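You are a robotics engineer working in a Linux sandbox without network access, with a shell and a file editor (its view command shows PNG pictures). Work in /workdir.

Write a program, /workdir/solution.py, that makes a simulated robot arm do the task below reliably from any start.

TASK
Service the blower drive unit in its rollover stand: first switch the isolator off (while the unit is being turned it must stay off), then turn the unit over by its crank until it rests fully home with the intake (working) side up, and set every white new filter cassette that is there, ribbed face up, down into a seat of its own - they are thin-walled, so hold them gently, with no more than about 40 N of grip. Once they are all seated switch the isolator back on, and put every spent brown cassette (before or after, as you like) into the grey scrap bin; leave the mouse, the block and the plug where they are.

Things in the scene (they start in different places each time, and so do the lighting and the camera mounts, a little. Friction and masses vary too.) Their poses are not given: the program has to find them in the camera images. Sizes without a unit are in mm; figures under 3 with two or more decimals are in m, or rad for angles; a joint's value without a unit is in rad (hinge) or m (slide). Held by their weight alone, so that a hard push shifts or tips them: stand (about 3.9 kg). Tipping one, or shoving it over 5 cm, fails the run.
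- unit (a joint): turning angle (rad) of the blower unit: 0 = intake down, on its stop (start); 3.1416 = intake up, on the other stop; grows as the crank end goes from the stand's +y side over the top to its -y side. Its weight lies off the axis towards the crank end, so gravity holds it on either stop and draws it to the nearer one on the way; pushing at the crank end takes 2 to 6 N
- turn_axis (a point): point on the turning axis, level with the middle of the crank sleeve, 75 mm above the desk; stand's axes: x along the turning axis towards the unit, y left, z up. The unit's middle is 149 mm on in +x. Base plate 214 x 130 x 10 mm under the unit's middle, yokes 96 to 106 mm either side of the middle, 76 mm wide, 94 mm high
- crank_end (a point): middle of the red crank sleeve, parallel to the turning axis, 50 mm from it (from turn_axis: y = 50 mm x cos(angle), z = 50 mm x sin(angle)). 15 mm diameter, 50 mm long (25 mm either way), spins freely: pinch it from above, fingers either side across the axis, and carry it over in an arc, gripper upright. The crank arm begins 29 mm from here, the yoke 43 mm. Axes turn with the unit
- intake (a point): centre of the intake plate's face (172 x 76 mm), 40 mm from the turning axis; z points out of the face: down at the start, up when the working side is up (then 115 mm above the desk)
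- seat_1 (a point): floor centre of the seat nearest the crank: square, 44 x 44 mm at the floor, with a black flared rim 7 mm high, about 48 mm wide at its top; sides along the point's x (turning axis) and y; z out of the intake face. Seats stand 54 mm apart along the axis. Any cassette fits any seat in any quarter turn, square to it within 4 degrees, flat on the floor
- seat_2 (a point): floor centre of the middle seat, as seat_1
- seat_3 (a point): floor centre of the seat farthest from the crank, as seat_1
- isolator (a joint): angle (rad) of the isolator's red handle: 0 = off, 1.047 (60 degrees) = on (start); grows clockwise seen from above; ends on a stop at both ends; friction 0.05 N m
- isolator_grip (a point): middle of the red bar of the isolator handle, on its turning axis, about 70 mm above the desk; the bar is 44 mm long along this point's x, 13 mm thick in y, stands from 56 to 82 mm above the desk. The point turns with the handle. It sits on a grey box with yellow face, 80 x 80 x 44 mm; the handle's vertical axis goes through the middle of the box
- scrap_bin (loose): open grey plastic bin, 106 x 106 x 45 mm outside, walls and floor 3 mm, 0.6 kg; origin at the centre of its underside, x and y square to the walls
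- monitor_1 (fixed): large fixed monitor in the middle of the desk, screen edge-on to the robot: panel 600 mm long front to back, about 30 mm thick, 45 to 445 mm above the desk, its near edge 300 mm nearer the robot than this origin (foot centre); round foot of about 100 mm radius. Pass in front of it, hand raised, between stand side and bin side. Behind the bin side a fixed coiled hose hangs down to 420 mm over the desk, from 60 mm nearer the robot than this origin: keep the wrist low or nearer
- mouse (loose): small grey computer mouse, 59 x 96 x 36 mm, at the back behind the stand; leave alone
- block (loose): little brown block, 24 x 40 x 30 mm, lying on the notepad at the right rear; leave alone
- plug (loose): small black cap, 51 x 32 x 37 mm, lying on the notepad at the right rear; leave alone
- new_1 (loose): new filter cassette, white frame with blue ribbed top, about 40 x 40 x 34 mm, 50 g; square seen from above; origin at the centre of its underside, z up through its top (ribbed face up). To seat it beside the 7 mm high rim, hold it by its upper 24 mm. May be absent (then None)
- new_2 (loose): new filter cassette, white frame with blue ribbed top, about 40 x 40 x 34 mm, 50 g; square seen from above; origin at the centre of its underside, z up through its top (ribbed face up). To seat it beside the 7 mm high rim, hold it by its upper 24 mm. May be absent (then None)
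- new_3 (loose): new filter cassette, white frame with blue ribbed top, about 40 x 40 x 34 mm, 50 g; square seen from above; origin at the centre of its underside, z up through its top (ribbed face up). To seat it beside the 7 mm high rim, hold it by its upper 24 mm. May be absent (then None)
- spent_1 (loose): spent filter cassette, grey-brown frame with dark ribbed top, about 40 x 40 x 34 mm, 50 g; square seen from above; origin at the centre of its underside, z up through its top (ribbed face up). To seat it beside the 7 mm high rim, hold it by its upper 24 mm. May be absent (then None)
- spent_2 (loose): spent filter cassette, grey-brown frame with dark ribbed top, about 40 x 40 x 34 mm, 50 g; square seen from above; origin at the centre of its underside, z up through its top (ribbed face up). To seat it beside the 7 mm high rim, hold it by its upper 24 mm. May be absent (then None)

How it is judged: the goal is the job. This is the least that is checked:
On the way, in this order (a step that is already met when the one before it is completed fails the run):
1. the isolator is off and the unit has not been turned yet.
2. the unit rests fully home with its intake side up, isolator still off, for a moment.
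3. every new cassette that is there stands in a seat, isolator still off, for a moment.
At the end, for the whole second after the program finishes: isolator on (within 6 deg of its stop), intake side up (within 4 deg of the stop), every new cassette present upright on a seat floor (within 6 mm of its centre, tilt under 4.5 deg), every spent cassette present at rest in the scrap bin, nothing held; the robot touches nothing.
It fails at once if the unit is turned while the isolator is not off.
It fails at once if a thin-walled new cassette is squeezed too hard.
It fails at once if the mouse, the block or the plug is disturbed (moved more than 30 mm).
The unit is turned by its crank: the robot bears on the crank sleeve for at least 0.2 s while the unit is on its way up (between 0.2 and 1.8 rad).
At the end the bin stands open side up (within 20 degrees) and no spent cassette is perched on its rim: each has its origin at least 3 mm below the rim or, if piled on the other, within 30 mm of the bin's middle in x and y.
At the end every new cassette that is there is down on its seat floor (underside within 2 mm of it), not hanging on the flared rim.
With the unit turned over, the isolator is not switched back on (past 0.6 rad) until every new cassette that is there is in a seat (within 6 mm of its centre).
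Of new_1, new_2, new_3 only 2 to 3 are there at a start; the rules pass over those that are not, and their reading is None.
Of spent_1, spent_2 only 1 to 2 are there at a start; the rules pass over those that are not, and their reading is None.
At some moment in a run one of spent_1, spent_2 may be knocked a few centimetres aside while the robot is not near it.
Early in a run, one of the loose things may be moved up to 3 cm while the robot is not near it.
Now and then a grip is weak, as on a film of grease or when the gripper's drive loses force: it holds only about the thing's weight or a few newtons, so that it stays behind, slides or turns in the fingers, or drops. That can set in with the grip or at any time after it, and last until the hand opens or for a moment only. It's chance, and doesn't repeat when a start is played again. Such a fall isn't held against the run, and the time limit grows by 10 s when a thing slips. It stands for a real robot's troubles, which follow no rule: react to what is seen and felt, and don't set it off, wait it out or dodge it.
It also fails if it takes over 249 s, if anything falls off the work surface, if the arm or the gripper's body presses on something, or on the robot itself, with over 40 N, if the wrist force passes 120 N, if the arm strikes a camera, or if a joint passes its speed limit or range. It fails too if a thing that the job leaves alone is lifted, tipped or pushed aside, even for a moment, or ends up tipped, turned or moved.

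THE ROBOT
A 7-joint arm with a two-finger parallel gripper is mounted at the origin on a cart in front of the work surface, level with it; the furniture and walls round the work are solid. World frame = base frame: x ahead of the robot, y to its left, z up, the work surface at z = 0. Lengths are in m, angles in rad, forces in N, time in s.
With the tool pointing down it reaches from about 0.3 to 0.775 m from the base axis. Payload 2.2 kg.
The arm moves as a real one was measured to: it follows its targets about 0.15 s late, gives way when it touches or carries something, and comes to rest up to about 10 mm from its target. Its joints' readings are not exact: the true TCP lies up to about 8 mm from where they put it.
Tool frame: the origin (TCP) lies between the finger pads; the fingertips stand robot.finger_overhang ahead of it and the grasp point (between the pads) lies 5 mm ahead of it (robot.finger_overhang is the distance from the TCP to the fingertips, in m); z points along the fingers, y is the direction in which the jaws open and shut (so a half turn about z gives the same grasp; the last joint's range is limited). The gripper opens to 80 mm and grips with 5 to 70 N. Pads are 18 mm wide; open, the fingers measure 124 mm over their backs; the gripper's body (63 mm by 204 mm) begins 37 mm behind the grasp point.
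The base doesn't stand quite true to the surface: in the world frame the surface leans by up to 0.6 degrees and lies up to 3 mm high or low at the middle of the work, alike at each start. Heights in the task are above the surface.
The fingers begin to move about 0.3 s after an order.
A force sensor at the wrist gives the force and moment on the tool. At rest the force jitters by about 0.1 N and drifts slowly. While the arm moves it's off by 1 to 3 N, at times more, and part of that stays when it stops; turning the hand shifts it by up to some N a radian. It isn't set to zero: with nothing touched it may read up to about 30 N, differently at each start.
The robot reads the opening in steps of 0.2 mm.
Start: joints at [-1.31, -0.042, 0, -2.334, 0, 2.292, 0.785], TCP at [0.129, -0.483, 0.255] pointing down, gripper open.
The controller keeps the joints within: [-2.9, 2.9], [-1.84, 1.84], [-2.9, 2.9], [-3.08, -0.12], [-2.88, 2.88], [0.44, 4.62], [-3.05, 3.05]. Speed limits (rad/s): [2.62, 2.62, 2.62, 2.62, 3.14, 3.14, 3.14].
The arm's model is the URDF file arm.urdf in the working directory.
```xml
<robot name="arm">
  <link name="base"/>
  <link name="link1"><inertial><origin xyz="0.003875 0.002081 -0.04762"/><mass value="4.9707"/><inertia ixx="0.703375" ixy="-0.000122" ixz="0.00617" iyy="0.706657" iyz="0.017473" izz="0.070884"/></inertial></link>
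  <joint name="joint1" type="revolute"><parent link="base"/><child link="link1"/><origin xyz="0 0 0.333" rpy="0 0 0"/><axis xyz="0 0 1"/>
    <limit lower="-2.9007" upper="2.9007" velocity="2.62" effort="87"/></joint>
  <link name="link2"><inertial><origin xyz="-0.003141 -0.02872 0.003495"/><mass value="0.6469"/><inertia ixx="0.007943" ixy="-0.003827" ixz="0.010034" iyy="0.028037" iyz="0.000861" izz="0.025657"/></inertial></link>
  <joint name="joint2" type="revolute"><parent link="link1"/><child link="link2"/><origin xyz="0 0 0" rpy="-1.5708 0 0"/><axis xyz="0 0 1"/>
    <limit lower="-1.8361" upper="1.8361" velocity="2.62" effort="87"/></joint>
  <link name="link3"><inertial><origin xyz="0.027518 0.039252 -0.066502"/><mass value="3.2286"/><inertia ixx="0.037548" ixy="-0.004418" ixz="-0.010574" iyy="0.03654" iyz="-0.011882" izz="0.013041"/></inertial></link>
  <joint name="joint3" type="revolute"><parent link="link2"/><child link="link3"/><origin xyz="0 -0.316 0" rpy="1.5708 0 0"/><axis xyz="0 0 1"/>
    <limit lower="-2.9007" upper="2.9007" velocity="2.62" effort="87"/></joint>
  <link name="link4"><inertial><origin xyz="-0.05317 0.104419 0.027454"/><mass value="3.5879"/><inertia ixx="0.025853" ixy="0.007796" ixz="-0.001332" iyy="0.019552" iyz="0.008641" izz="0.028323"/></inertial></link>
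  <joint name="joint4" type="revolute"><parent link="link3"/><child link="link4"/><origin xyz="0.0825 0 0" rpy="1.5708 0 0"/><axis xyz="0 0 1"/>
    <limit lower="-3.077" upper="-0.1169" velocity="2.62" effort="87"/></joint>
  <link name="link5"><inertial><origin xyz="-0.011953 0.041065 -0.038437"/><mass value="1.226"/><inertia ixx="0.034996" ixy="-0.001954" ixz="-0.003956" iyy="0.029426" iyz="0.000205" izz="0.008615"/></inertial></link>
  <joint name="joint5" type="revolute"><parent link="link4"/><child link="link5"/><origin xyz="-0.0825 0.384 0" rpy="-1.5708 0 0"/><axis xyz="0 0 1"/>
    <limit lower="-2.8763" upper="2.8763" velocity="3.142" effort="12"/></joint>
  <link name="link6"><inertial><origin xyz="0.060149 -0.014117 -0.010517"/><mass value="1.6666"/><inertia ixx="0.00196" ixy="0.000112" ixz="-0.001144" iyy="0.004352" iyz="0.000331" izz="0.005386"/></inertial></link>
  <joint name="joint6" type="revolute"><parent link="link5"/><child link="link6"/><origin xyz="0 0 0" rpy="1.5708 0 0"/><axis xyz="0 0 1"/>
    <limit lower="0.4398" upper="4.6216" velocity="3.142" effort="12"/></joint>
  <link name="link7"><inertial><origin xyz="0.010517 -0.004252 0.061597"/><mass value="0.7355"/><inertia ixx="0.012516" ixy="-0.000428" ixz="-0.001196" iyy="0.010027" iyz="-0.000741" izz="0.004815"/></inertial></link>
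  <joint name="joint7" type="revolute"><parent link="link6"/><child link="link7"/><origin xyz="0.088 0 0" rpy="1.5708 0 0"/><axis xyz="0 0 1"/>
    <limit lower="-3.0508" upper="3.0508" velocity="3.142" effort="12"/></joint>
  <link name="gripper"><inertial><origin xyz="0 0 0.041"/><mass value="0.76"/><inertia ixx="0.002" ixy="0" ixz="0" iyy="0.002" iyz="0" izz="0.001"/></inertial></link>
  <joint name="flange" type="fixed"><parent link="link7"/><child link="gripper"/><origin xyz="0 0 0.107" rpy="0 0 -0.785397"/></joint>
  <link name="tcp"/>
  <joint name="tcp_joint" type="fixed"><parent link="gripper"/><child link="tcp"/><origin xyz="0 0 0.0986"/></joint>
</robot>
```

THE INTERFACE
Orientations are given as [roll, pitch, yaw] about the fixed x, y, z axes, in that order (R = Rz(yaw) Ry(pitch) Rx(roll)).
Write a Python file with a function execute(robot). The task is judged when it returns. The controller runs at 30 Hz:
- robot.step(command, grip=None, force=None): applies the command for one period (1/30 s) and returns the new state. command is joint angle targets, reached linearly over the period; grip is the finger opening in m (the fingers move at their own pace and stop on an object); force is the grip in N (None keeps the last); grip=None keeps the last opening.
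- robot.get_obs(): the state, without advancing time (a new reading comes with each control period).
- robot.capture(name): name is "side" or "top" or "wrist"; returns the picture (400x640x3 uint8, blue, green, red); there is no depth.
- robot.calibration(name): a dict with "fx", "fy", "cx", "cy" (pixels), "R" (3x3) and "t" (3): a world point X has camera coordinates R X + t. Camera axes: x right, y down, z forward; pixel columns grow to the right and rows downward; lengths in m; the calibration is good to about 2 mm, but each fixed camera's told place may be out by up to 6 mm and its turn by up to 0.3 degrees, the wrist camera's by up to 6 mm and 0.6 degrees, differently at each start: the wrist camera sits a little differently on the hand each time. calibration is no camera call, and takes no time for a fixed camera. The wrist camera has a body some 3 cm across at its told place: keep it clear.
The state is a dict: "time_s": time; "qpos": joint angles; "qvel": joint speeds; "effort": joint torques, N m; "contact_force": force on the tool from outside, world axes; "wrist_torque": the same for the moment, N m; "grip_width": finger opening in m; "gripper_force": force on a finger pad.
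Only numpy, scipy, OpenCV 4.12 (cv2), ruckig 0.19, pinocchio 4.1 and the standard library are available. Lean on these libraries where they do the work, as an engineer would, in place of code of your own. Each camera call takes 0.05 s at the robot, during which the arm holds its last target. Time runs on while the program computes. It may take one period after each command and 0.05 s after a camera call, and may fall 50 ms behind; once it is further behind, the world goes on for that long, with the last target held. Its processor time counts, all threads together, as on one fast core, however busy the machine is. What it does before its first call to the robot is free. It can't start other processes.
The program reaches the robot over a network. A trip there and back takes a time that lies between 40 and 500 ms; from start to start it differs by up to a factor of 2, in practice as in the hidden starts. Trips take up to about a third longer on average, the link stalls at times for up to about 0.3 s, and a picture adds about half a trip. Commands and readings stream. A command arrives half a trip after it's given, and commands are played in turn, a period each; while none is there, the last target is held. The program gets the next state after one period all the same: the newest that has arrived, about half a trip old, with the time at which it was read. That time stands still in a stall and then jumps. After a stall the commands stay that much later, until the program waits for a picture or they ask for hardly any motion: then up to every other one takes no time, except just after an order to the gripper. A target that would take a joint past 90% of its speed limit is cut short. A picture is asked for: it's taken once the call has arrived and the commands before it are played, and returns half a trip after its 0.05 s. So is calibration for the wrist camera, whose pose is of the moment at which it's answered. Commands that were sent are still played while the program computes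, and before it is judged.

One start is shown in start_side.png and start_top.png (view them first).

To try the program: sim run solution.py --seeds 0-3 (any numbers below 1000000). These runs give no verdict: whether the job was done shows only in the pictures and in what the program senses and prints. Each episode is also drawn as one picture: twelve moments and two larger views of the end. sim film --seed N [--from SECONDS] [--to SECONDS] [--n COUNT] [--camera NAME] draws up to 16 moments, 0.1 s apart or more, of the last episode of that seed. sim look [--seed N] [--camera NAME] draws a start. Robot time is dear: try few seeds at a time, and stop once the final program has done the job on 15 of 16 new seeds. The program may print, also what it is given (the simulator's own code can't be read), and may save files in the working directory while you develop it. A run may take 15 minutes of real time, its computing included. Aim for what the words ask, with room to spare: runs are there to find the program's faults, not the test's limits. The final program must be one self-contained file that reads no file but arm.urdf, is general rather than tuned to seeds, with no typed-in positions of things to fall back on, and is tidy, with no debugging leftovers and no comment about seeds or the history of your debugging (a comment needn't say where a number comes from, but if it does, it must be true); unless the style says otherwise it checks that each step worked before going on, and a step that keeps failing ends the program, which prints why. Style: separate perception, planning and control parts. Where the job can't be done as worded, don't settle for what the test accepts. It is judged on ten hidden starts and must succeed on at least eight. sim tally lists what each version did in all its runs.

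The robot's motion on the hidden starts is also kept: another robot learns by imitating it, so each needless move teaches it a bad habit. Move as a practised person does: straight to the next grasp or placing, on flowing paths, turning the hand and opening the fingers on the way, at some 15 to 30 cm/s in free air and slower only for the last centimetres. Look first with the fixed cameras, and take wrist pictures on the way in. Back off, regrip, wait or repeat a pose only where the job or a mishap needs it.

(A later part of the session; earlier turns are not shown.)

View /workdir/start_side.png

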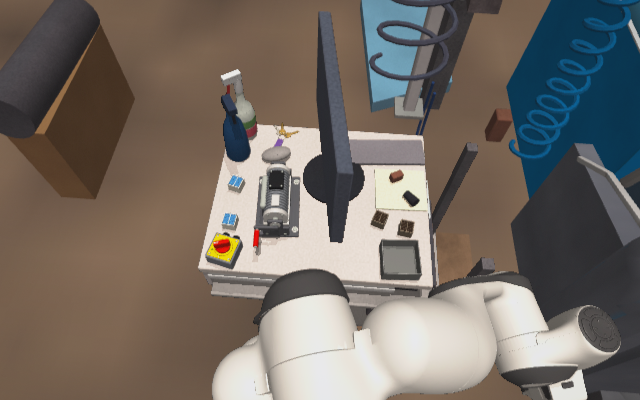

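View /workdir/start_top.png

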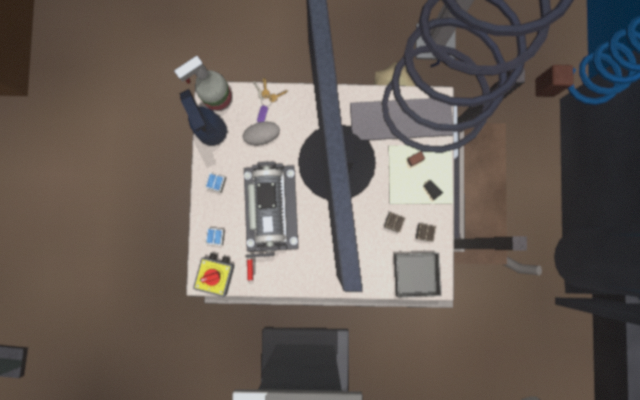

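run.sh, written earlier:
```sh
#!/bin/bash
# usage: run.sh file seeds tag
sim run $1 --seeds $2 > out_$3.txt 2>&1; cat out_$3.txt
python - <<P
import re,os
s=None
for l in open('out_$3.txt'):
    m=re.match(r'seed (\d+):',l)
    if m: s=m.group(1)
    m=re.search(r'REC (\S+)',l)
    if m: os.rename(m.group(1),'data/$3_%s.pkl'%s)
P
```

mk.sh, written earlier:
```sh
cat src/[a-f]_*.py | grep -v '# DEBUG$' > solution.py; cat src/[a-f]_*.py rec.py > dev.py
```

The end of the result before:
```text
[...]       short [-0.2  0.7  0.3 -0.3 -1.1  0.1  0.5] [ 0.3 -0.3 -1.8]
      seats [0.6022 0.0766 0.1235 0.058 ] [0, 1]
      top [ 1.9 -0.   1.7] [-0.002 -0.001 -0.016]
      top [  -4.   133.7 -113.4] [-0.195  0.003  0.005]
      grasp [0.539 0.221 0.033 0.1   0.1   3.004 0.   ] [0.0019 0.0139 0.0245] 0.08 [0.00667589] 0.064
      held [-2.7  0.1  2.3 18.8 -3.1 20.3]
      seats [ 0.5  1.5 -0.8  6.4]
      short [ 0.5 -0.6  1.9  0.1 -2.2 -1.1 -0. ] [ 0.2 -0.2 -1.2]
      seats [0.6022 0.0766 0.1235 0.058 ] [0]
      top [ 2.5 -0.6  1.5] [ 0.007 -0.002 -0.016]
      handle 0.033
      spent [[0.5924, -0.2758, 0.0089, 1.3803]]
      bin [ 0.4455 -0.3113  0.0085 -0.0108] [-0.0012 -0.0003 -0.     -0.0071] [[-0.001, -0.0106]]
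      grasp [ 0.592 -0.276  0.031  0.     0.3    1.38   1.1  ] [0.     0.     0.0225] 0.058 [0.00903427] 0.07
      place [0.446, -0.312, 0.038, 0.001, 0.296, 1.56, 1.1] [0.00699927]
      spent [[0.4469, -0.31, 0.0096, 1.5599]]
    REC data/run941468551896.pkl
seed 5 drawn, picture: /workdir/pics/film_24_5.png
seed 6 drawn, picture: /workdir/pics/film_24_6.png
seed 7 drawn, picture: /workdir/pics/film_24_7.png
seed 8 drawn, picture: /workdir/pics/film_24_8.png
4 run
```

```bash
cd /workdir && wc -l src/*.py && cat src/a_head.py src/f_job.py
```

```bash
cd /workdir && cat src/d_plan.py
```

```bash
cd /workdir && cat src/e_ctrl.py src/b_percep.py
```

```bash
cd /workdir && cat src/c_things.py; cat an.py lib.py run.sh mk.sh rec.py
```

```text
  148 src/a_head.py
  228 src/b_percep.py
  308 src/c_things.py
  239 src/d_plan.py
  166 src/e_ctrl.py
  512 src/f_job.py
 1601 total
"""Service the blower drive unit: isolator off, turn the unit over, seat the new
cassettes, isolator on, scrap the spent cassettes.

Parts: kinematics, perception (pictures -> poses), planning (poses -> paths),
control (paths -> joint targets) and the job that ties them together.

A thing's pose is [x, y, z, yaw], followed by its tilts about x and y if it may be tilted.
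A hand pose is [x, y, z, roll, lean, yaw, swivel]: the grasp point, the hand's attitude (all zero points straight down; a positive lean
raises the camera's side) and the angle of joint 3, which swings the elbow.
"""
import copy
import itertools
from collections import deque
from dataclasses import dataclass

import cv2
import numpy as np
import pinocchio as pin
import ruckig
from scipy.optimize import least_squares

cv2.setNumThreads(1)

DT = 1 / 30
UP = np.array([0.0, 0.0, 1.0])
X, Y, Z, ROLL, LEAN, YAW, SWIVEL = range(7)

# The things (m, rad).
CASSETTE_SIDE, CASSETTE_HEIGHT = 0.040, 0.034
BLUE_SIDE = 0.034                      # the ribbed field inside the white frame
FACE_SIDE, FACE_HEIGHT = 0.071, 0.045  # the isolator's yellow face
BAR_THICKNESS, BAR_TOP = 0.013, 0.082
ISOLATOR_TRAVEL = 1.047
AXIS_HEIGHT, CRANK_RADIUS, SLEEVE_DIAMETER = 0.075, 0.050, 0.015
UNIT_MIDDLE = 0.149                    # along the axis from the crank sleeve
SEAT_HEIGHT, SEAT_PITCH, RIM_HEIGHT = 0.115, 0.054, 0.007
BIN_SIDE, BIN_HEIGHT, BIN_WALL = 0.106, 0.045, 0.003
MONITOR_BOTTOM, MONITOR_TOP = 0.045, 0.445

# The arm and the hand.
JOINT_LOWER = np.array([-2.9, -1.84, -2.9, -3.08, -2.88, 0.44, -3.05]) + 0.04
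JOINT_UPPER = np.array([2.9, 1.84, 2.9, -0.12, 2.88, 4.62, 3.05]) - 0.04
GRASP_AHEAD = 0.005
FULL_OPENING = 0.080
PAD_CORNER = np.array([0.0055, 0.0, 0.013])  # midway between the pads' visible corners, tool frame


class StepFailed(Exception):
    """A step of the job could not be done."""


class Bumped(StepFailed):
    """The hand met something that was not expected."""


def wrap(angle, period=2 * np.pi):
    return (angle + period / 2) % period - period / 2


def closest_turn(yaw, wanted, period):
    """yaw, give or take whole periods, as close as it gets to wanted."""
    return wanted + wrap(yaw - wanted, period)


def turn_z(yaw):
    c, s = np.cos(yaw), np.sin(yaw)
    return np.array([[c, -s, 0.0], [s, c, 0.0], [0.0, 0.0, 1.0]])


def orientation(pose):
    return turn_z(pose[3]) if len(pose) == 4 else pin.rpy.rpyToMatrix(pose[4], pose[5], pose[3])


def frame_of(pose):
    return pin.SE3(orientation(pose), np.array(pose[:3]))


def pose_of(frame):
    roll, pitch, yaw = pin.rpy.matrixToRpy(frame.rotation)
    return np.r_[frame.translation, yaw, roll, pitch]


def to_world(pose, points):
    return np.asarray(points) @ orientation(pose).T + pose[:3]


def to_local(pose, points):
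    return (np.asarray(points) - pose[:3]) @ turn_z(pose[3])


def shifted(pose, offset):
    """The pose moved along its own axes."""
    return np.r_[to_world(pose, offset), pose[3]]


def flat_distance(a, b):
    return np.hypot(a[0] - b[0], a[1] - b[1])


# ------------------------------------------------------------------ kinematics

def attitude(hand):
    return pin.rpy.rpyToMatrix(np.pi + hand[ROLL], -hand[LEAN], hand[YAW])


def hand_frame(hand):
    return pin.SE3(attitude(hand), np.array(hand[:3]))


def hand_of(frame, near_yaw, swivel):
    roll, pitch, yaw = pin.rpy.matrixToRpy(frame.rotation)
    return np.r_[frame.translation, wrap(roll - np.pi), -pitch, closest_turn(yaw, near_yaw, 2 * np.pi), swivel]


class Kinematics:
    FREE_JOINTS = [0, 1, 3, 4, 5, 6]

    def __init__(self):
        self.model = pin.buildModelFromUrdf("arm.urdf")
        self.data = self.model.createData()
        self.tcp_frame = self.model.getFrameId("tcp")
        self.flange_frame = self.model.getFrameId("gripper")

    def tcp(self, q):
        pin.framesForwardKinematics(self.model, self.data, q)
        return self.data.oMf[self.tcp_frame].copy()

    def jacobian(self, q, frame):
        return pin.computeFrameJacobian(self.model, self.data, q, frame, pin.LOCAL_WORLD_ALIGNED)

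    def hand_pose(self, q):
        return hand_of(self.tcp(q) * pin.SE3(np.eye(3), GRASP_AHEAD * UP), q[0] + q[2] + np.pi / 4 - q[6], q[2])

    def solve(self, hand, guess):
        """Joint angles for a hand pose, on the branch of the guess."""
        rotation = attitude(hand)
        position = hand[:3] - GRASP_AHEAD * rotation[:, 2]
        q = guess.copy()
        q[2] = hand[SWIVEL]
        for _ in range(25):
            tcp = self.tcp(q)
            error = np.concatenate([position - tcp.translation, pin.log3(rotation @ tcp.rotation.T)])
            if np.abs(error).max() < 1e-6:
                return q
            jac = self.jacobian(q, self.tcp_frame)[:, self.FREE_JOINTS]
            step = np.linalg.solve(jac.T @ jac + 1e-6 * np.eye(6), jac.T @ error)
            q[self.FREE_JOINTS] += step * min(1.0, 0.4 / np.abs(step).max())
        return None


# --------------------------------------------------------------------- the job

class Scene:
    """What is known of the desk: first from the fixed cameras, then from the wrist camera."""

    def __init__(self, top, side):
        self.desk = find_desk(top)
        self.monitor = find_monitor(top)
        self.isolator = find_isolator(top)
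        self.pointer = handle_direction(side, find_isolator(side))
        self.axis = find_stand(top)
        self.seats = None
        self.seated = {}  # seat index -> pose of the cassette in it
        self.new = max(find_new(top, self.desk), find_new(side, self.desk), key=len)
        self.new_count = len(self.new)
        self.spent = min((self.spent_in(view) for view in (top, side)), key=len)
        self.spent_count = max(len(self.spent), 1)
        if not 2 <= self.new_count <= 3:
            raise StepFailed(f"{self.new_count} new cassettes are in sight, not two or three")
        self.bin = find_bin(top, shifted(self.monitor, [0.05, -0.21, 0]))
        self.bystanders = self.bystanders_in(top)
        self.camera_shift = np.zeros(3)

    def spent_in(self, view):
        return [pose for pose in find_spent(view, self.desk) if pose[Y] < self.monitor[Y]]

    def bystanders_in(self, top):
        return find_bystanders(top, self.desk, [
            (self.isolator, 0.06), (self.bin, 0.08), (shifted(self.monitor, [0.3, 0, 0]), 0.13),
            *[(shifted(self.axis, [x, 0, 0]), 0.085) for x in (0.0, 0.1, 0.2)],
            *[(pose, 0.03) for pose in self.spent + self.new]])

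    def refresh_bin_side(self, top):
        """Things may have been moved since the first look."""
        top.move(self.camera_shift)
        self.bin = find_bin(top, self.bin) + np.r_[self.desk.height * UP, 0]
        seen = sorted(self.spent_in(top), key=lambda pose: min(flat_distance(pose, old) for old in self.spent or [pose]))
        self.spent = [pose + np.r_[self.desk.height * UP, 0] for pose in seen[:self.spent_count]] or self.spent
        self.bystanders = [b for b in self.bystanders_in(top) if b.pose[Y] < self.monitor[Y]]

    def align(self, shift):
        """Moves what the top camera saw to where the arm finds it."""
        self.camera_shift[:2] += shift
        self.desk.outline += shift
        for pose in [self.monitor, self.axis, self.bin, *self.new, *self.spent, *[b.pose for b in self.bystanders]]:
            pose[:2] += shift

    def set_desk_height(self, z):
        self.desk.height = z
        self.axis[2] = z + AXIS_HEIGHT
        self.monitor[2] = self.bin[2] = z

    def in_bin(self, pose):
        return np.abs(to_local(self.bin, pose[:3])[:2]).max() < BIN_SIDE / 2 - 0.014

    def waiting(self):
        return [pose for pose in self.spent if not self.in_bin(pose)]

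    def empty_seats(self):
        return [i for i in range(3) if i not in self.seated]

    def obstacles(self, without=None, handles=True):
        """Boxes, the monitor's first. `without`: the cassette in hand; `handles`: the crank and the isolator's bar."""
        def on_desk(pose):
            return np.r_[pose[:2], self.desk.height, pose[3]]

        stand, isolator = on_desk(self.axis), on_desk(self.isolator)
        wall = (BIN_SIDE - BIN_WALL) / 2
        boxes = [box(shifted(self.monitor, MONITOR_BOTTOM * UP), 0.6, 0.03, MONITOR_TOP - MONITOR_BOTTOM, x=0.3),
                 box(np.r_[self.desk.outline.mean(axis=0), self.desk.height - 0.1, 0],
                     *np.ptp(self.desk.outline, axis=0), 0.1),
                 box(stand, 0.214, 0.130, 0.014, x=UNIT_MIDDLE),
                 box(stand, 0.212, 0.076, 0.094, x=UNIT_MIDDLE),
                 box(stand, 0.172, 0.076, SEAT_HEIGHT, x=UNIT_MIDDLE),
                 box(isolator, 0.08, 0.08, FACE_HEIGHT),
                 *[box(self.bin, BIN_SIDE, BIN_WALL, BIN_HEIGHT, y=y) for y in (-wall, wall)],
                 *[box(self.bin, BIN_WALL, BIN_SIDE, BIN_HEIGHT, x=x) for x in (-wall, wall)],
                 *[box(on_desk(b.pose), b.length, b.width, 0.26 if b.width > 0.075 else 0.04) for b in self.bystanders],
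                 *[cassette_box(pose) for pose in self.new + self.spent + list(self.seated.values())
                   if pose is not without]]
        if handles:
            boxes += [box(isolator, 0.044, 0.044, BAR_TOP), box(stand, 0.07, 0.125, 0.085, x=0.007)]
        return np.array(boxes)


class Job:
    BAR_OPENING = 0.040     # for the isolator's bar and the crank sleeve
    CASSETTE_FORCE = 20.0
    TOUCH = 7.0             # N along the fingers that means the load has landed

    def __init__(self, robot, kin):
        self.planner = Planner(kin)
        self.arm = Arm(robot, kin)
        self.cameras = Cameras(robot, self.arm)
        self.scene = Scene(self.cameras.fixed("top"), self.cameras.fixed("side"))
        self.opening = FULL_OPENING
        self.carrying = False
        self.off_yaw = None      # the pointer's direction on the off stop
        self.crank_view = None   # a fresh picture of the crank, if there is one
        self.in_sight = []       # loose new cassettes in the last picture
        self.scrapped = 0

    def run(self):
        self.attempt(self.switch_off, 4)
        self.attempt(self.turn_unit, 4)
        self.attempt(self.seat_cassettes, 8)
        self.attempt(self.switch_on, 4)
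        self.attempt(self.scrap_cassettes, 6)

    def attempt(self, step, tries):
        for tries_left in reversed(range(tries)):
            try:
                return step()
            except StepFailed as trouble:
                print(f"{self.arm.obs['time_s']:.1f} s, {step.__name__}: {trouble}")
                self.let_go()
                if isinstance(trouble, Bumped):
                    self.planner.link_margin += 0.006
                if not tries_left:
                    raise StepFailed(f"{step.__name__} keeps failing: {trouble}") from trouble

    # Moving and gripping.

    def open_to(self, opening):
        self.opening = opening
        self.arm.grip(opening)

    def release(self, opening):
        self.opening, self.carrying = opening, False
        self.arm.release(opening)

    def lost_grip(self):
        return self.arm.opening < self.opening - 0.008

    def landed(self):
        return self.arm.felt()[2] < -self.TOUCH

    def let_go(self):
        """Frees the hand after a mishap; a cassette that is still held is first set down."""
        if self.carrying and not self.lost_grip():
            down = raised(self.arm.hand, self.scene.desk.height + GRASP_HEIGHT - self.arm.hand[Z])
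            self.arm.follow(flow(self.arm.hand, [(down, SLOW)]), until=self.landed, limit=np.inf)
        if self.arm.opening > 0.004 and self.arm.obs["gripper_force"] > 0.5:
            self.release(min(FULL_OPENING, self.arm.opening + 0.014))
        self.carrying = False

    def go(self, legs, boxes=None, held=None, **options):
        boxes = self.scene.obstacles() if boxes is None else boxes
        path = self.planner.route(self.arm.hand, self.arm.q, legs, self.opening, boxes, held)
        return self.arm.follow(path, **options)

    def way_up(self, height):
        """Legs straight up to a height over the desk, if the hand is below it."""
        rise = self.scene.desk.height + height - self.arm.hand[Z]
        return [(raised(self.arm.hand, rise), FAST)] if rise > 0.005 else []

    def way_to(self, goal):
        """Legs to a raised pose, round the monitor's near edge if it lies between."""
        hand, monitor = self.arm.hand, self.scene.monitor
        if (hand[Y] > monitor[Y]) == (goal[Y] > monitor[Y]):
            return [(goal, FAST)]
        corners = [monitor[:3] + [-0.135, y, 0.2] for y in sorted((-0.17, 0.16), reverse=hand[Y] > goal[Y])]
        lengths = np.cumsum(np.linalg.norm(np.diff([hand[:3], *corners, goal[:3]], axis=0), axis=1))
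        legs = [(np.r_[corner, hand[3:] + (goal[3:] - hand[3:]) * done / lengths[-1]], FAST)
                for corner, done in zip(corners, lengths)]
        return legs + [(goal, FAST)]

    def pinch(self, legs, boxes, force, thickness, what):
        """Goes in along the legs and shuts the fingers on something of a known thickness."""
        self.go(legs, boxes, closing=force, limit=16.0)
        self.opening = self.arm.wait_for_grip()
        if not -0.003 < self.opening - thickness < 0.006:
            raise StepFailed(f"the fingers shut to {1000 * self.opening:.0f} mm on {what}")

    def plan_grasp(self, cassette, grasps):
        return self.planner.best_grasp(grasps, self.arm.q, self.scene.obstacles(without=cassette))

    def pick(self, cassette, grasp, approach):
        """Grips a cassette, coming down from `approach` above it. Returns its frame in the hand's."""
        scene = self.scene
        boxes = scene.obstacles(without=cassette)
        print("  grasp", np.round(grasp.hand, 3), np.round(grasp.hand[:3] - cassette[:3], 4), round(grasp.opening, 3), self.planner.hand_clearance([grasp.hand], grasp.opening, boxes), round(self.planner.arm_clearance([grasp.hand], self.arm.q, boxes), 3))  # DEBUG
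        self.open_to(grasp.opening)
        legs = [(raised(grasp.hand, 0.022), FAST), (grasp.hand, CAREFUL)]
        if flat_distance(self.arm.hand, grasp.hand) > 0.02 or abs(self.arm.hand[YAW] - grasp.hand[YAW]) > 0.3:
            legs.insert(0, (raised(grasp.hand, approach), FAST))
        self.pinch(legs, boxes, self.CASSETTE_FORCE, CASSETTE_SIDE - 0.001, "a cassette")
        self.carrying = True
        scene.new, scene.spent = ([pose for pose in poses if pose is not cassette] for poses in (scene.new, scene.spent))
        return held_frame(self.arm.actual(), cassette)

    # The isolator.

    def bar_hand(self, height):
        """Over the isolator with the jaws across its bar, the camera on the robot's side."""
        scene = self.scene
        return hand_at(scene.isolator[:3] + (height - FACE_HEIGHT) * UP, closest_turn(scene.pointer, 0.8 * np.pi, np.pi))
< truncated lines 355-385 >
...)

    def switch_off(self):
        scene = self.scene
        self.look_at_isolator()
        if self.off_yaw is None:
            self.off_yaw = closest_turn(scene.isolator[3], scene.pointer + ISOLATOR_TRAVEL, np.pi / 2)
        self.turn_handle(self.off_yaw)
        # Half way to the crank, one picture shows both the handle and the sleeve.
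        sleeve = to_world(scene.axis, [0, CRANK_RADIUS, 0])
        between = np.r_[(sleeve[:2] + scene.isolator[:2]) / 2, scene.desk.height + 0.15]
        self.go(self.way_up(0.115) + [(hand_at(between, scene.axis[3] + np.pi, lean=0.1), FAST)],
                scene.obstacles(handles=False))
        self.crank_view = self.cameras.wrist()
        self.check_handle(self.crank_view, self.off_yaw)

    def switch_on(self):
        scene = self.scene
        on_yaw = self.off_yaw - ISOLATOR_TRAVEL
        if flat_distance(self.arm.hand, scene.isolator) < 0.04:
            self.look_at_isolator()
        self.turn_handle(on_yaw)
        self.go(self.way_up(0.15) or [(self.arm.hand, FAST)], scene.obstacles(handles=False))
        self.check_handle(self.cameras.wrist(), on_yaw)

    # The crank.

    def settled_crank_angle(self):
        """After a mishap: rises over the crank and watches until the unit lies still."""
        scene = self.scene
        self.open_to(self.BAR_OPENING)
        over = hand_at(to_world(scene.axis, [0, 0.025, 0.115]), scene.axis[3] + np.pi, lean=0.15)
        self.go(self.way_up(0.16) + [(over, FAST)], scene.obstacles(handles=False))
        previous = np.inf
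        for _ in range(10):
            view = self.cameras.wrist()
            angle = crank_angle(view, scene.axis)
            print("  crank", round(angle, 2))  # DEBUG
            if abs(angle - previous) < 0.03:
                break
            previous = angle
            self.arm.wait(0.4)
        return angle, view

    def turn_unit(self):
        scene = self.scene
        (angle, view), self.crank_view = (0.0, self.crank_view) if self.crank_view else self.settled_crank_angle(), None
        if angle < 0.5:
            angle = 0.0
            sleeve = find_sleeve(view, scene.axis[2], to_world(scene.axis, [0, CRANK_RADIUS, 0]))
            scene.axis = shifted(np.r_[sleeve[:3], scene.axis[3]], [0, -CRANK_RADIUS, 0])
        legs = []
        if angle < np.pi - 0.5:
            boxes = scene.obstacles(handles=False)
            arc = crank_arc(scene.axis, angle, self.planner.crank_roll(scene.axis, boxes[0]))
            print("  roll", arc[-1][ROLL], np.round(scene.axis, 4))  # DEBUG
            self.pinch([(raised(arc[0], 0.028), FAST), (arc[0], CAREFUL)], boxes, 30.0, SLEEVE_DIAMETER, "the crank")
            if not self.arm.follow(arc, free=False, until=self.lost_grip):
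                raise StepFailed("the crank slipped out of the fingers")
            self.release(self.BAR_OPENING)
            legs = [(backed_off(self.arm.hand, 0.065), FAST)]
        scene.seats = shifted(scene.axis, [UNIT_MIDDLE, 0, SEAT_HEIGHT - AXIS_HEIGHT])
        self.go(legs + [(self.survey_hand(0.05), FAST)], scene.obstacles(handles=False))
        self.take_stock(self.cameras.wrist())  # the seats only fit if they face up

    # The new cassettes.

    def survey_hand(self, along, across=0.055, height=0.085):
        """Between the unit and the row of cassettes, where the camera sees both."""
        seats = self.scene.seats
        return hand_at(to_world(seats, [along, across, height]), seats[3] + np.pi, lean=0.15)

    def survey_seats(self, *place):
        self.go(self.way_up(0.175) + [(self.survey_hand(*place), FAST)])
        self.take_stock(self.cameras.wrist())

    def take_stock(self, view):
        """Notes which new cassettes stand in a seat, and where the others are."""
        scene = self.scene
        tops = [top for top in find_tops(view) if top[2] > scene.desk.height - 0.015]
        seats = seat_centres(scene.seats)
        in_view = [i for i in range(3) if view.shows(to_world(seats[i], BLUE_FIELD[0] * [1.15, 1.15, 1])).all()]
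        for i in in_view:
            scene.seated.pop(i, None)
        covered = [i for i in range(3) if any(flat_distance(top, seats[i]) < 0.03 for top in tops)]
        bare = [i for i in scene.empty_seats() if i not in covered]
        if set(bare) & set(in_view):
            scene.seats = find_seats(view, scene.seats, bare, 0.004)
            scene.axis = shifted(scene.seats, [-UNIT_MIDDLE, 0, AXIS_HEIGHT - SEAT_HEIGHT])
            scene.set_desk_height(scene.seats[2] - SEAT_HEIGHT)
            seats = seat_centres(scene.seats)
        print("  seats", np.round(scene.seats, 4), in_view)  # DEBUG
        self.in_sight = []
        for top in tops:
            index = min(range(3), key=lambda i: flat_distance(top, seats[i]))
            print("  top", np.round(to_local(seats[index], top[:3]) * 1000, 1), np.round([wrap(top[3] - seats[index][3], np.pi / 2), *top[4:]], 3))  # DEBUG
            if is_seated(top, seats[index]):
                scene.seated[index] = top
            elif abs(top[2] - scene.desk.height) < 0.015 and np.hypot(*top[4:]) < 0.1:
                face = view.slide(to_world(top, CASSETTE_HEIGHT * UP), scene.desk.height + CASSETTE_HEIGHT)
                self.in_sight.append(np.r_[face - CASSETTE_HEIGHT * UP, top[3]])
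            else:
                self.in_sight.append(top)
        unseen = [pose for pose in scene.new if all(flat_distance(pose, other) > 0.04 for other in self.in_sight)]
        scene.new = self.in_sight + unseen[:max(scene.new_count - len(scene.seated) - len(self.in_sight), 0)]

    def look_for_new(self):
        """After a mishap: looks from where the hand is, then from ever better places."""
        scene = self.scene
        self.open_to(0.07)
        if self.arm.hand[Z] < scene.desk.height + 0.125:
            self.go(self.way_up(0.135))
        if abs(to_local(scene.seats, self.arm.hand[:3])[1]) > 0.1:
            self.take_stock(self.cameras.wrist())
        for along, across, height in ((0.03, 0.055, 0.085), (-0.03, 0.055, 0.085), (0.02, 0.02, 0.16), (0.02, 0.12, 0.16)):
            if len(scene.seated) == scene.new_count or (self.in_sight and len(scene.new) + len(scene.seated) == scene.new_count):
                return
            self.survey_seats(along, across, height)
        if not self.in_sight and len(scene.seated) < scene.new_count:
            raise StepFailed("a new cassette is nowhere to be seen ribbed face up")

    def seat_cassettes(self):
        scene = self.scene
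        while len(scene.seated) < scene.new_count:
            if not self.in_sight:
                self.look_for_new()
                continue
            cassette = max(self.in_sight, key=lambda pose: (pose[2] > scene.desk.height + 0.05, pose[X]))
            self.in_sight = []
            # The far seats come first, so that the camera keeps the empty ones in view.
            before = len(scene.seated)
            index = scene.empty_seats()[scene.new_count - before - 1]
            away = turn_z(scene.seats[3])[:, 1] * np.sign(to_local(scene.seats, cassette[:3])[1])
            grasp = self.plan_grasp(cassette, new_cassette_grasps(cassette, scene.seats[3] + np.pi, away))
            held = self.pick(cassette, grasp, 0.115 if cassette[2] < scene.desk.height + 0.05 else 0.05)
            self.put_in_seat(held, index)
            self.survey_seats((index - 1) * SEAT_PITCH + 0.02)
            if len(scene.seated) <= before:
                raise StepFailed("the cassette does not stand in its seat")

    def put_in_seat(self, held, index):
        scene = self.scene
        seat = seat_centres(scene.seats)[index]

        def hand_for(height, beyond=0.0):
            return hand_placing(held, shifted(seat, [beyond, 0, height]) + [0, 0, 0, np.pi])

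        hover = hand_for(0.046, beyond=0.008)  # a little beyond the seat, so that the camera sees into it
        legs = self.way_up(hover[Z] - scene.desk.height - 0.012) + [(hover, FAST)]
        for _ in range(3):
            if not self.go(legs, held=held, until=self.lost_grip):
                raise StepFailed("the cassette slipped out of the fingers")
            view = self.cameras.wrist()
            hand = hand_frame(self.arm.actual())
            if self.lost_grip():
                raise StepFailed("the cassette slipped out of the fingers")
            try:
                seen = find_held(view, pose_of(hand * held))
                print("  held", np.round(1000 * (seen - pose_of(hand * held)), 1))  # DEBUG
                held = hand.inverse() * frame_of(seen)
                seats = find_seats(view.above(to_world(seen, UNDERSIDE)), scene.seats, scene.empty_seats(), 0.002)
                print("  seats", np.round(1000 * (seats - scene.seats), 1))  # DEBUG
                seat = seat_centres(seats)[index]
            except StepFailed as trouble:
                print(f"{trouble}; going by feel")
            self.arm.follow(flow(self.arm.hand, [(hand_for(0.013), BRISK), (hand_for(0.0), SLOW)], 0.6),
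                            until=lambda: self.landed() or self.lost_grip())
            self.arm.wait(0.2)
            print("  short", np.round(1000 * (self.arm.actual() - hand_for(0.0)), 1), np.round(self.arm.felt(), 1))  # DEBUG
            if self.arm.actual()[Z] - hand_for(0.0)[Z] < 0.005 or self.lost_grip():
                break
            legs = [(hand_for(0.046, beyond=0.008), BRISK)]  # it stands on the rim
        self.release(0.058)
        scene.seated[index] = seat

    # The spent cassettes.

    def bin_side_hand(self, middle, height):
        """Where the camera sees the desk round `middle`."""
        scene = self.scene
        return hand_at((middle[0], min(middle[1] - 0.04, scene.monitor[Y] - 0.17), scene.desk.height + height),
                       np.pi / 2, lean=0.3, swivel=BIN_SWIVEL)

    def spent_tops(self, view):
        tops = find_spent_tops(view, self.scene.desk, view.lift([[320, 200]], self.scene.desk.height)[0])
        print("  spent", np.round(tops, 4).tolist())  # DEBUG
        return tops

    def arrive_at_bin(self):
        scene = self.scene
        scene.refresh_bin_side(self.cameras.fixed("top"))
        places = np.array([scene.bin] + scene.spent)[:, :2]
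        self.open_to(0.058)
        self.go(self.way_up(0.12) + self.way_to(self.bin_side_hand((places.min(axis=0) + places.max(axis=0)) / 2, 0.16)))
        view = self.cameras.wrist()
        tops = self.spent_tops(view)
        shifts = [top[:2] - nearest(scene.spent, top)[:2] for top in tops if scene.spent]
        shifts = [shift for shift in shifts if np.linalg.norm(shift) < 0.02]
        if shifts:
            scene.align(np.mean(shifts, axis=0))
        was = scene.bin  # DEBUG
        try:
            scene.bin = fit_bin(view, scene.bin, (5, 3) if shifts else (14, 5, 3))
        except StepFailed as trouble:
            print(f"{trouble} closely; going by the top camera")
        print("  bin", np.round(scene.bin, 4), np.round(scene.bin - was, 4), np.round(shifts, 4).tolist())  # DEBUG
        scene.spent = tops
        scene.spent_count = min(max(scene.spent_count, len(tops)), 2)

    def look_for_spent(self):
        """After a mishap: looks over a wider patch, also for a cassette that has fallen on its side."""
        scene = self.scene
        self.open_to(0.058)
        for offset, height in (([0.07, 0.01], 0.17), ([0.09, 0.05], 0.22), ([0.06, -0.04], 0.22)):
            middle = scene.bin[:2] + offset
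            self.go(self.way_up(0.09) + [(self.bin_side_hand(middle, height), FAST)])
            view = self.cameras.wrist()
            scene.spent = self.spent_tops(view)
            for pose in find_brown_boxes(view, scene.desk, middle):
                if (len(scene.spent) < scene.spent_count and all(flat_distance(pose, top) > 0.03 for top in scene.spent)
                        and all(flat_distance(pose, b.pose) > 0.035 for b in scene.bystanders)):
                    scene.spent.append(pose)
            self.scrapped = max(self.scrapped, len(scene.spent) - len(scene.waiting()))
            if scene.waiting() or self.scrapped >= scene.spent_count:
                return
        raise StepFailed("a spent cassette is nowhere to be seen")

    def easiest_spent(self):
        """The waiting cassette with the best grasp, and that grasp."""
        options = []
        for cassette in self.scene.waiting():
            try:
                options.append((cassette, self.plan_grasp(cassette, spent_cassette_grasps(cassette, self.arm.hand[YAW]))))
            except StepFailed:
                continue
        if not options:
            raise StepFailed("there is no room to grasp a spent cassette")
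        return min(options, key=lambda option: option[1].cost)

    def scrap_cassettes(self):
        scene = self.scene
        if self.arm.hand[Y] > scene.monitor[Y]:
            self.arrive_at_bin()
        else:
            self.look_for_spent()
        while scene.waiting() or self.scrapped < scene.spent_count:
            if not scene.waiting():
                self.look_for_spent()
                continue
            self.put_in_bin(self.pick(*self.easiest_spent(), approach=0.07))
            # One picture on the way out: from over the next cassette, or else from over the bin.
            legs = self.way_up(0.085 if scene.waiting() else 0.14)
            if scene.waiting():
                legs.append((raised(self.easiest_spent()[1].hand, 0.115), FAST))
            self.go(legs)
            view = self.cameras.wrist()
            tops = self.spent_tops(view)
            scene.spent = tops + [pose for pose in scene.spent if scene.in_bin(pose)
                                  and all(flat_distance(pose, top) > 0.03 for top in tops)]
            self.scrapped = len(scene.spent) - len(scene.waiting())

    def put_in_bin(self, held):
        scene = self.scene
        offsets = [0.0] if scene.spent_count == 1 else [-0.0235, 0.0235, -0.0255, 0.0255]
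        placing = self.planner.best_grasp(bin_placings(held, scene.bin, self.arm.hand[YAW], 0.051, offsets),
                                          self.arm.q, scene.obstacles(), held)
        print("  place", np.round(placing.hand, 3).tolist(), self.planner.hand_clearance([placing.hand], placing.opening, scene.obstacles(), held))  # DEBUG
        above = raised(placing.hand, BIN_HEIGHT + 0.012)
        self.go(self.way_up(above[Z] - scene.desk.height) + [(above, FAST), (placing.hand, 0.1)], held=held,
                until=lambda: self.lost_grip() or self.landed())
        self.arm.wait(0.1)
        if self.lost_grip() or self.arm.actual()[Z] - placing.hand[Z] > 0.025:
            raise StepFailed("the cassette did not reach the bin's floor in the fingers")
        self.release(placing.opening)
        scene.spent.append(pose_of(hand_frame(placing.hand) * held)[:4])


def execute(robot):
    kin = Kinematics()
    try:
        Job(robot, kin).run()
    except StepFailed as trouble:
        print(f"Stopped: {trouble}")
```

```text


# -------------------------------------------------------------------- planning

FAST, BRISK, CAREFUL, SLOW = 0.28, 0.14, 0.07, 0.035  # m/s, from free air down to making contact


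def progress(span, speed):
    """Jerk-limited progress from 0 to 1 over a change of hand pose, and the ticks its ramps take."""
    sizes = np.array([np.linalg.norm(span[:3]), abs(span[YAW]), np.hypot(span[ROLL], span[LEAN]), abs(span[SWIVEL])])
    sizes = np.maximum(sizes, 1e-6)
    request = ruckig.InputParameter(1)
    request.current_position, request.target_position = [0.0], [1.0]
    request.max_velocity = [min(np.array([speed, 1.7, 0.9, 0.9]) / sizes)]
    request.max_acceleration = [min(np.array([0.8, 4.5, 2.5, 2.5]) / sizes)]
    request.max_jerk = [request.max_acceleration[0] / 0.15]
    profile = ruckig.Trajectory(1)
    ruckig.Ruckig(1).calculate(request, profile)
    times = np.minimum(np.arange(DT, profile.duration + DT, DT), profile.duration)
    ramp = min(profile.duration / 2, profile.duration - 1 / request.max_velocity[0])
    return np.array([profile.at_time(t)[0][0] for t in times]), int(ramp / DT)


def flow(start, legs, rounding=1.0):
    """Hand poses, a tick apart, along legs (goal, speed); each leg sets off as the one before slows down."""
    pieces, previous, end, last_ramp = [], start, 0, 0
    for goal, speed in legs:
        shares, ramp = progress(goal - previous, speed)
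        begin = end - int(rounding * min(ramp, last_ramp))
        pieces.append((begin, shares, goal - previous))
        previous, end, last_ramp = goal, begin + len(shares), ramp
    path = np.tile(start, (end, 1))
    for begin, shares, span in pieces:
        path[begin:] += np.outer(np.r_[shares, np.ones(end - begin - len(shares))], span)
    return path


def hand_at(point, yaw, roll=0.0, lean=0.0, swivel=0.0):
    return np.r_[point[:3], roll, lean, yaw, swivel]


def raised(hand, rise):
    return hand + np.r_[rise * UP, np.zeros(4)]


def crank_hand(axis, angle, roll, grip_offset=-0.005):
    """The hand on the crank sleeve, a little towards its free end, camera on the robot's side."""
    point = to_world(axis, [grip_offset, CRANK_RADIUS * np.cos(angle), CRANK_RADIUS * np.sin(angle)])
    return hand_at(point, axis[3] + np.pi, roll)


def crank_arc(axis, start, final_roll):
    """Over the top and a touch past the far stop; the hand rolls with the sleeve on the way down."""
    sweep = np.pi + 0.02 - start
    shares, _ = progress(np.r_[sweep * CRANK_RADIUS, np.zeros(6)], 0.065)
    shares = (shares + 0.5 - 0.5 * np.cos(np.pi * shares)) / 2
    rolls = final_roll * (0.5 - 0.5 * np.cos(np.pi * np.clip((shares - 0.35) / 0.6, 0, 1)))
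    return np.array([crank_hand(axis, start + sweep * share, roll) for share, roll in zip(shares, rolls)])


def backed_off(hand, distance):
    """The hand drawn back along its fingers."""
    return hand - np.r_[distance * attitude(hand)[:, 2], np.zeros(4)]


def box(pose, length, width, height, x=0.0, y=0.0):
    """An upright obstacle standing on a pose: centre, yaw and half sizes."""
    return np.r_[to_world(pose[:4], [x, y, height / 2]), pose[3], length / 2, width / 2, height / 2]


UNDERSIDE = np.array([(x, y, 0.0) for x in (-0.02, 0, 0.02) for y in (-0.02, 0, 0.02)])


def cassette_box(pose):
    return box(pose, CASSETTE_SIDE, CASSETTE_SIDE, CASSETTE_HEIGHT)


def box_distances(points, boxes):
    """Signed distance from points (..., 3) to the nearest of the boxes (n, 7)."""
    nearest_so_far = np.full(points.shape[:-1], np.inf)
    for row in boxes:
        beyond = np.abs(to_local(row[:4], points)) - row[4:]
        outside = np.sqrt(np.sum(np.maximum(beyond, 0) ** 2, axis=-1))
        nearest_so_far = np.minimum(nearest_so_far, np.where(outside > 0, outside, beyond.max(axis=-1)))
    return nearest_so_far


@dataclass
class Grasp:
    hand: np.ndarray
    opening: float
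    cost: float
    gap: float = np.inf  # between a pad and the cassette, going in


class Planner:
    """Keeps the hand and the forearm clear of boxes, and chooses grasps and paths by that."""
    BODY = np.array([(x, y, -0.037) for x in (-0.0315, 0, 0.0315) for y in np.linspace(-0.102, 0.102, 9)]
                    + [(x, y, z) for x in (-0.0315, 0, 0.0315) for y in (-0.102, 0.102) for z in (-0.065, -0.1)])
    FINGER = np.array([(x, y, z) for x in (-0.009, 0.009) for y, z in
                       ((0, 0.0086), (0.015, 0.0086), (0, -0.01), (0.016, -0.01), (0.022, -0.03))])
    CAMERA, CAMERA_RADIUS = np.array([0.081, -0.014, -0.085]), 0.022
    # Spheres round the forearm and the wrist: joint, centre in its frame, radius.
    LINKS = [(4, (-0.0825, 0.095, 0), 0.06), (5, (0, 0, -0.22), 0.06), (5, (0, 0.05, -0.18), 0.045),
             (5, (0, 0.08, -0.14), 0.035), (5, (0, 0.085, -0.1), 0.035), (5, (0, 0.09, -0.06), 0.038),
             (5, (0, 0.08, 0), 0.052), (6, (0, 0, 0), 0.056), (6, (0.088, 0.035, 0), 0.05),
             (6, (0.088, -0.01, 0), 0.05), (7, (0, 0, 0.07), 0.048), (7, (0.045, 0.045, 0.08), 0.03)]
    ROOM = 0.005  # clearance that counts as enough

    def __init__(self, kin):
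        self.kin = kin
        self.link_margin = 0.008

    def hand_clearance(self, hands, opening, boxes, held=None):
        """Per pose; `held` is the frame of a held cassette in the hand's."""
        rigid = np.vstack([self.CAMERA, self.BODY] + ([] if held is None else [to_world(pose_of(held), UNDERSIDE)]))
        world = []
        for hand, width in zip(hands, np.broadcast_to(opening, len(hands))):
            finger = self.FINGER + [0, width / 2, 0]
            world.append(np.vstack([rigid, finger, finger * [1, -1, 1]]) @ attitude(hand).T + hand[:3])
        distances = box_distances(np.array(world), boxes)
        distances[:, 0] -= self.CAMERA_RADIUS
        return distances.min(axis=1)

    def arm_clearance(self, hands, q, boxes):
        centres = []
        for hand in hands:
            q = self.kin.solve(hand, q)
            if q is None or np.any(q < JOINT_LOWER) or np.any(q > JOINT_UPPER):
                return -np.inf
            centres.append([self.kin.data.oMi[joint].act(np.array(centre, float)) for joint, centre, _ in self.LINKS])
        radii = np.array([link[2] for link in self.LINKS])
        return np.min(box_distances(np.array(centres), boxes) - radii) - self.link_margin

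    def route(self, start, q, legs, opening, boxes, held=None):
        """The path along the legs, its corners rounded as much as the room allows."""
        def clearance(hands):
            return min(self.hand_clearance(hands, opening, boxes, held).min(), self.arm_clearance(hands[::2], q, boxes))

        enough = min(self.ROOM, self.hand_clearance([start, legs[-1][0]], opening, boxes, held).min() - 0.001)
        best = (-np.inf, None)
        for rounding in (1.0, 0.6, 0.3):
            path = flow(start, legs, rounding)
            best = max(best, (clearance(path[::2]), path), key=lambda option: option[0])
            if best[0] >= enough:
                break
        if best[0] < min(enough, 0) - 0.006:
            raise StepFailed("there is no clear way")
        return best[1]

    def crank_roll(self, axis, monitor):
        """How far the hand must roll for the gripper's body to clear the monitor when the crank is home."""
        rolls = np.arange(0, 0.61, 0.05)
        room = self.hand_clearance([crank_hand(axis, np.pi, roll) for roll in rolls], SLEEVE_DIAMETER, [monitor])
        return rolls[np.argmax(np.minimum(room, 0.015))]

    def best_grasp(self, grasps, q, boxes, held=None):
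        """The cheapest grasp with enough room round it and on the way down, or else the roomiest."""
        close = boxes[[box_distances(grasps[0].hand[None, :3], [row])[0] < 0.25 for row in boxes]]
        grasps = sorted(grasps, key=lambda grasp: grasp.cost)
        best = (-np.inf, None)
        for batch in (grasps[i:i + 16] for i in range(0, len(grasps), 16)):
            hands = [raised(grasp.hand, rise) for grasp in batch for rise in (0.0, 0.025, 0.06, 0.11)]
            rooms = self.hand_clearance(hands, np.repeat([grasp.opening for grasp in batch], 4), close, held)
            for grasp, room in zip(batch, rooms.reshape(-1, 4).min(axis=1)):
                room = min(room, grasp.gap)
                if room - 0.002 * grasp.cost > best[0] or room >= self.ROOM:
                    room = min(room, self.arm_clearance([grasp.hand, raised(grasp.hand, 0.09)], q, close))
                    best = max(best, (room - 0.002 * grasp.cost, grasp), key=lambda option: option[0])
                if room >= self.ROOM:
                    return grasp
        if best[0] < -0.012:
            raise StepFailed("there is no room for the hand")
        return best[1]


GRASP_HEIGHT = 0.024  # of the grasp point over a cassette's underside
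BIN_SWIVEL = 1.1      # swings the forearm away from the monitor


def new_cassette_grasps(cassette, home_yaw, away):
    """Grasps across either pair of faces. Beside the unit the gripper's body is too wide for a centred
    one, so some stand off, twist or roll towards `away`; the closing fingers then draw the cassette in.
    A lean lifts the camera over the isolator's handle."""
    square = closest_turn(cassette[3], home_yaw, np.pi / 2)
    skew = np.clip(home_yaw - square, -0.17, 0.17)
    across = itertools.product([0], (0.0, skew) if abs(skew) > 0.08 else [0.0], (0.0, 0.005, 0.010, 0.014),
                               (0.0, 0.1, 0.2, 0.28), (0.1, 0.22, 0.0))
    along = itertools.product((-1, 1), [0.0], [0.0], [0.0], (0.1, 0.3))
    grasps = []
    for quarter, twist, offset, roll, lean in itertools.chain(across, along):
        yaw = square + twist + quarter * np.pi / 2
        jaws = np.array([np.sin(yaw), -np.cos(yaw), 0.0])
        side = np.sign(jaws @ away)
        span = CASSETTE_SIDE * (1 + abs(twist)) + 2 * offset
        point = cassette[:3] + (GRASP_HEIGHT + 0.05 * roll ** 2) * UP + side * offset * jaws
        widest = min(0.008, (FULL_OPENING - span) / 2)
        for gap in (widest, 0.004) if quarter or not (offset or roll) else [widest]:
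            if gap > 0.003:
                cost = 0.8 * abs(quarter) + 30 * offset + 3 * roll + 1.5 * abs(twist) + 0.5 * abs(lean - 0.1)
                grasps.append(Grasp(hand_at(point, yaw, side * roll, lean), span + 2 * gap, cost, gap))
    return grasps


def spent_cassette_grasps(cassette, hand_yaw):
    """With the camera towards the monitor, a lean takes the wrist away from it; a quarter turn on, a roll does."""
    grasps = []
    for quarter, gap in itertools.product((0, 1, -1), (0.009, 0.005, 0.003)):
        yaw = closest_turn(cassette[3], (1 + quarter) * np.pi / 2, np.pi / 2)
        tilts = (itertools.product((0.0, -0.15 * quarter, -0.3 * quarter), (0.15, 0.0)) if quarter
                 else itertools.product([0.0], (0.3, 0.15, 0.45, 0.6, 0.75)))
        for roll, lean in tilts:
            cost = 0.5 * abs(yaw - hand_yaw) + 0.3 * abs(quarter) + abs(lean - 0.25) + 2 * abs(roll) - 40 * gap
            point = cassette[:3] + (0.021 + 0.005 * lean + 0.02 * abs(roll)) * UP
            grasps.append(Grasp(hand_at(point, yaw, roll, lean, BIN_SWIVEL), CASSETTE_SIDE + 2 * gap, cost, gap))
    return grasps


def held_frame(hand, cassette):
    """A gripped cassette's frame in the hand's: +x towards the camera, midway between the pads."""
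    quarters = closest_turn(cassette[3], hand[YAW], np.pi / 2) - cassette[3]
    held = hand_frame(hand).inverse() * frame_of(cassette) * pin.SE3(turn_z(quarters), np.zeros(3))
    held.translation = held.translation - [0, held.act(GRASP_HEIGHT * UP)[1], 0]
    return held


def hand_placing(held, pose, swivel=0.0):
    """The hand pose that puts the held cassette at a pose."""
    return hand_of(frame_of(pose) * held.inverse(), pose[3], swivel)


def bin_placings(held, scrap_bin, yaw, opening, offsets):
    """Hand poses that hold the cassette just over the bin's floor, at offsets from its middle."""
    placings = []
    for quarter, offset in itertools.product((0, 1, -1), offsets):
        place = np.r_[scrap_bin[:3], closest_turn(scrap_bin[3], yaw + quarter * np.pi / 2, np.pi / 2)]
        place = shifted(place, [offset, 0, BIN_WALL + 0.004])
        placings.append(Grasp(hand_placing(held, place, BIN_SWIVEL), opening, abs(place[3] - yaw) + abs(offset)))
    return placings
```

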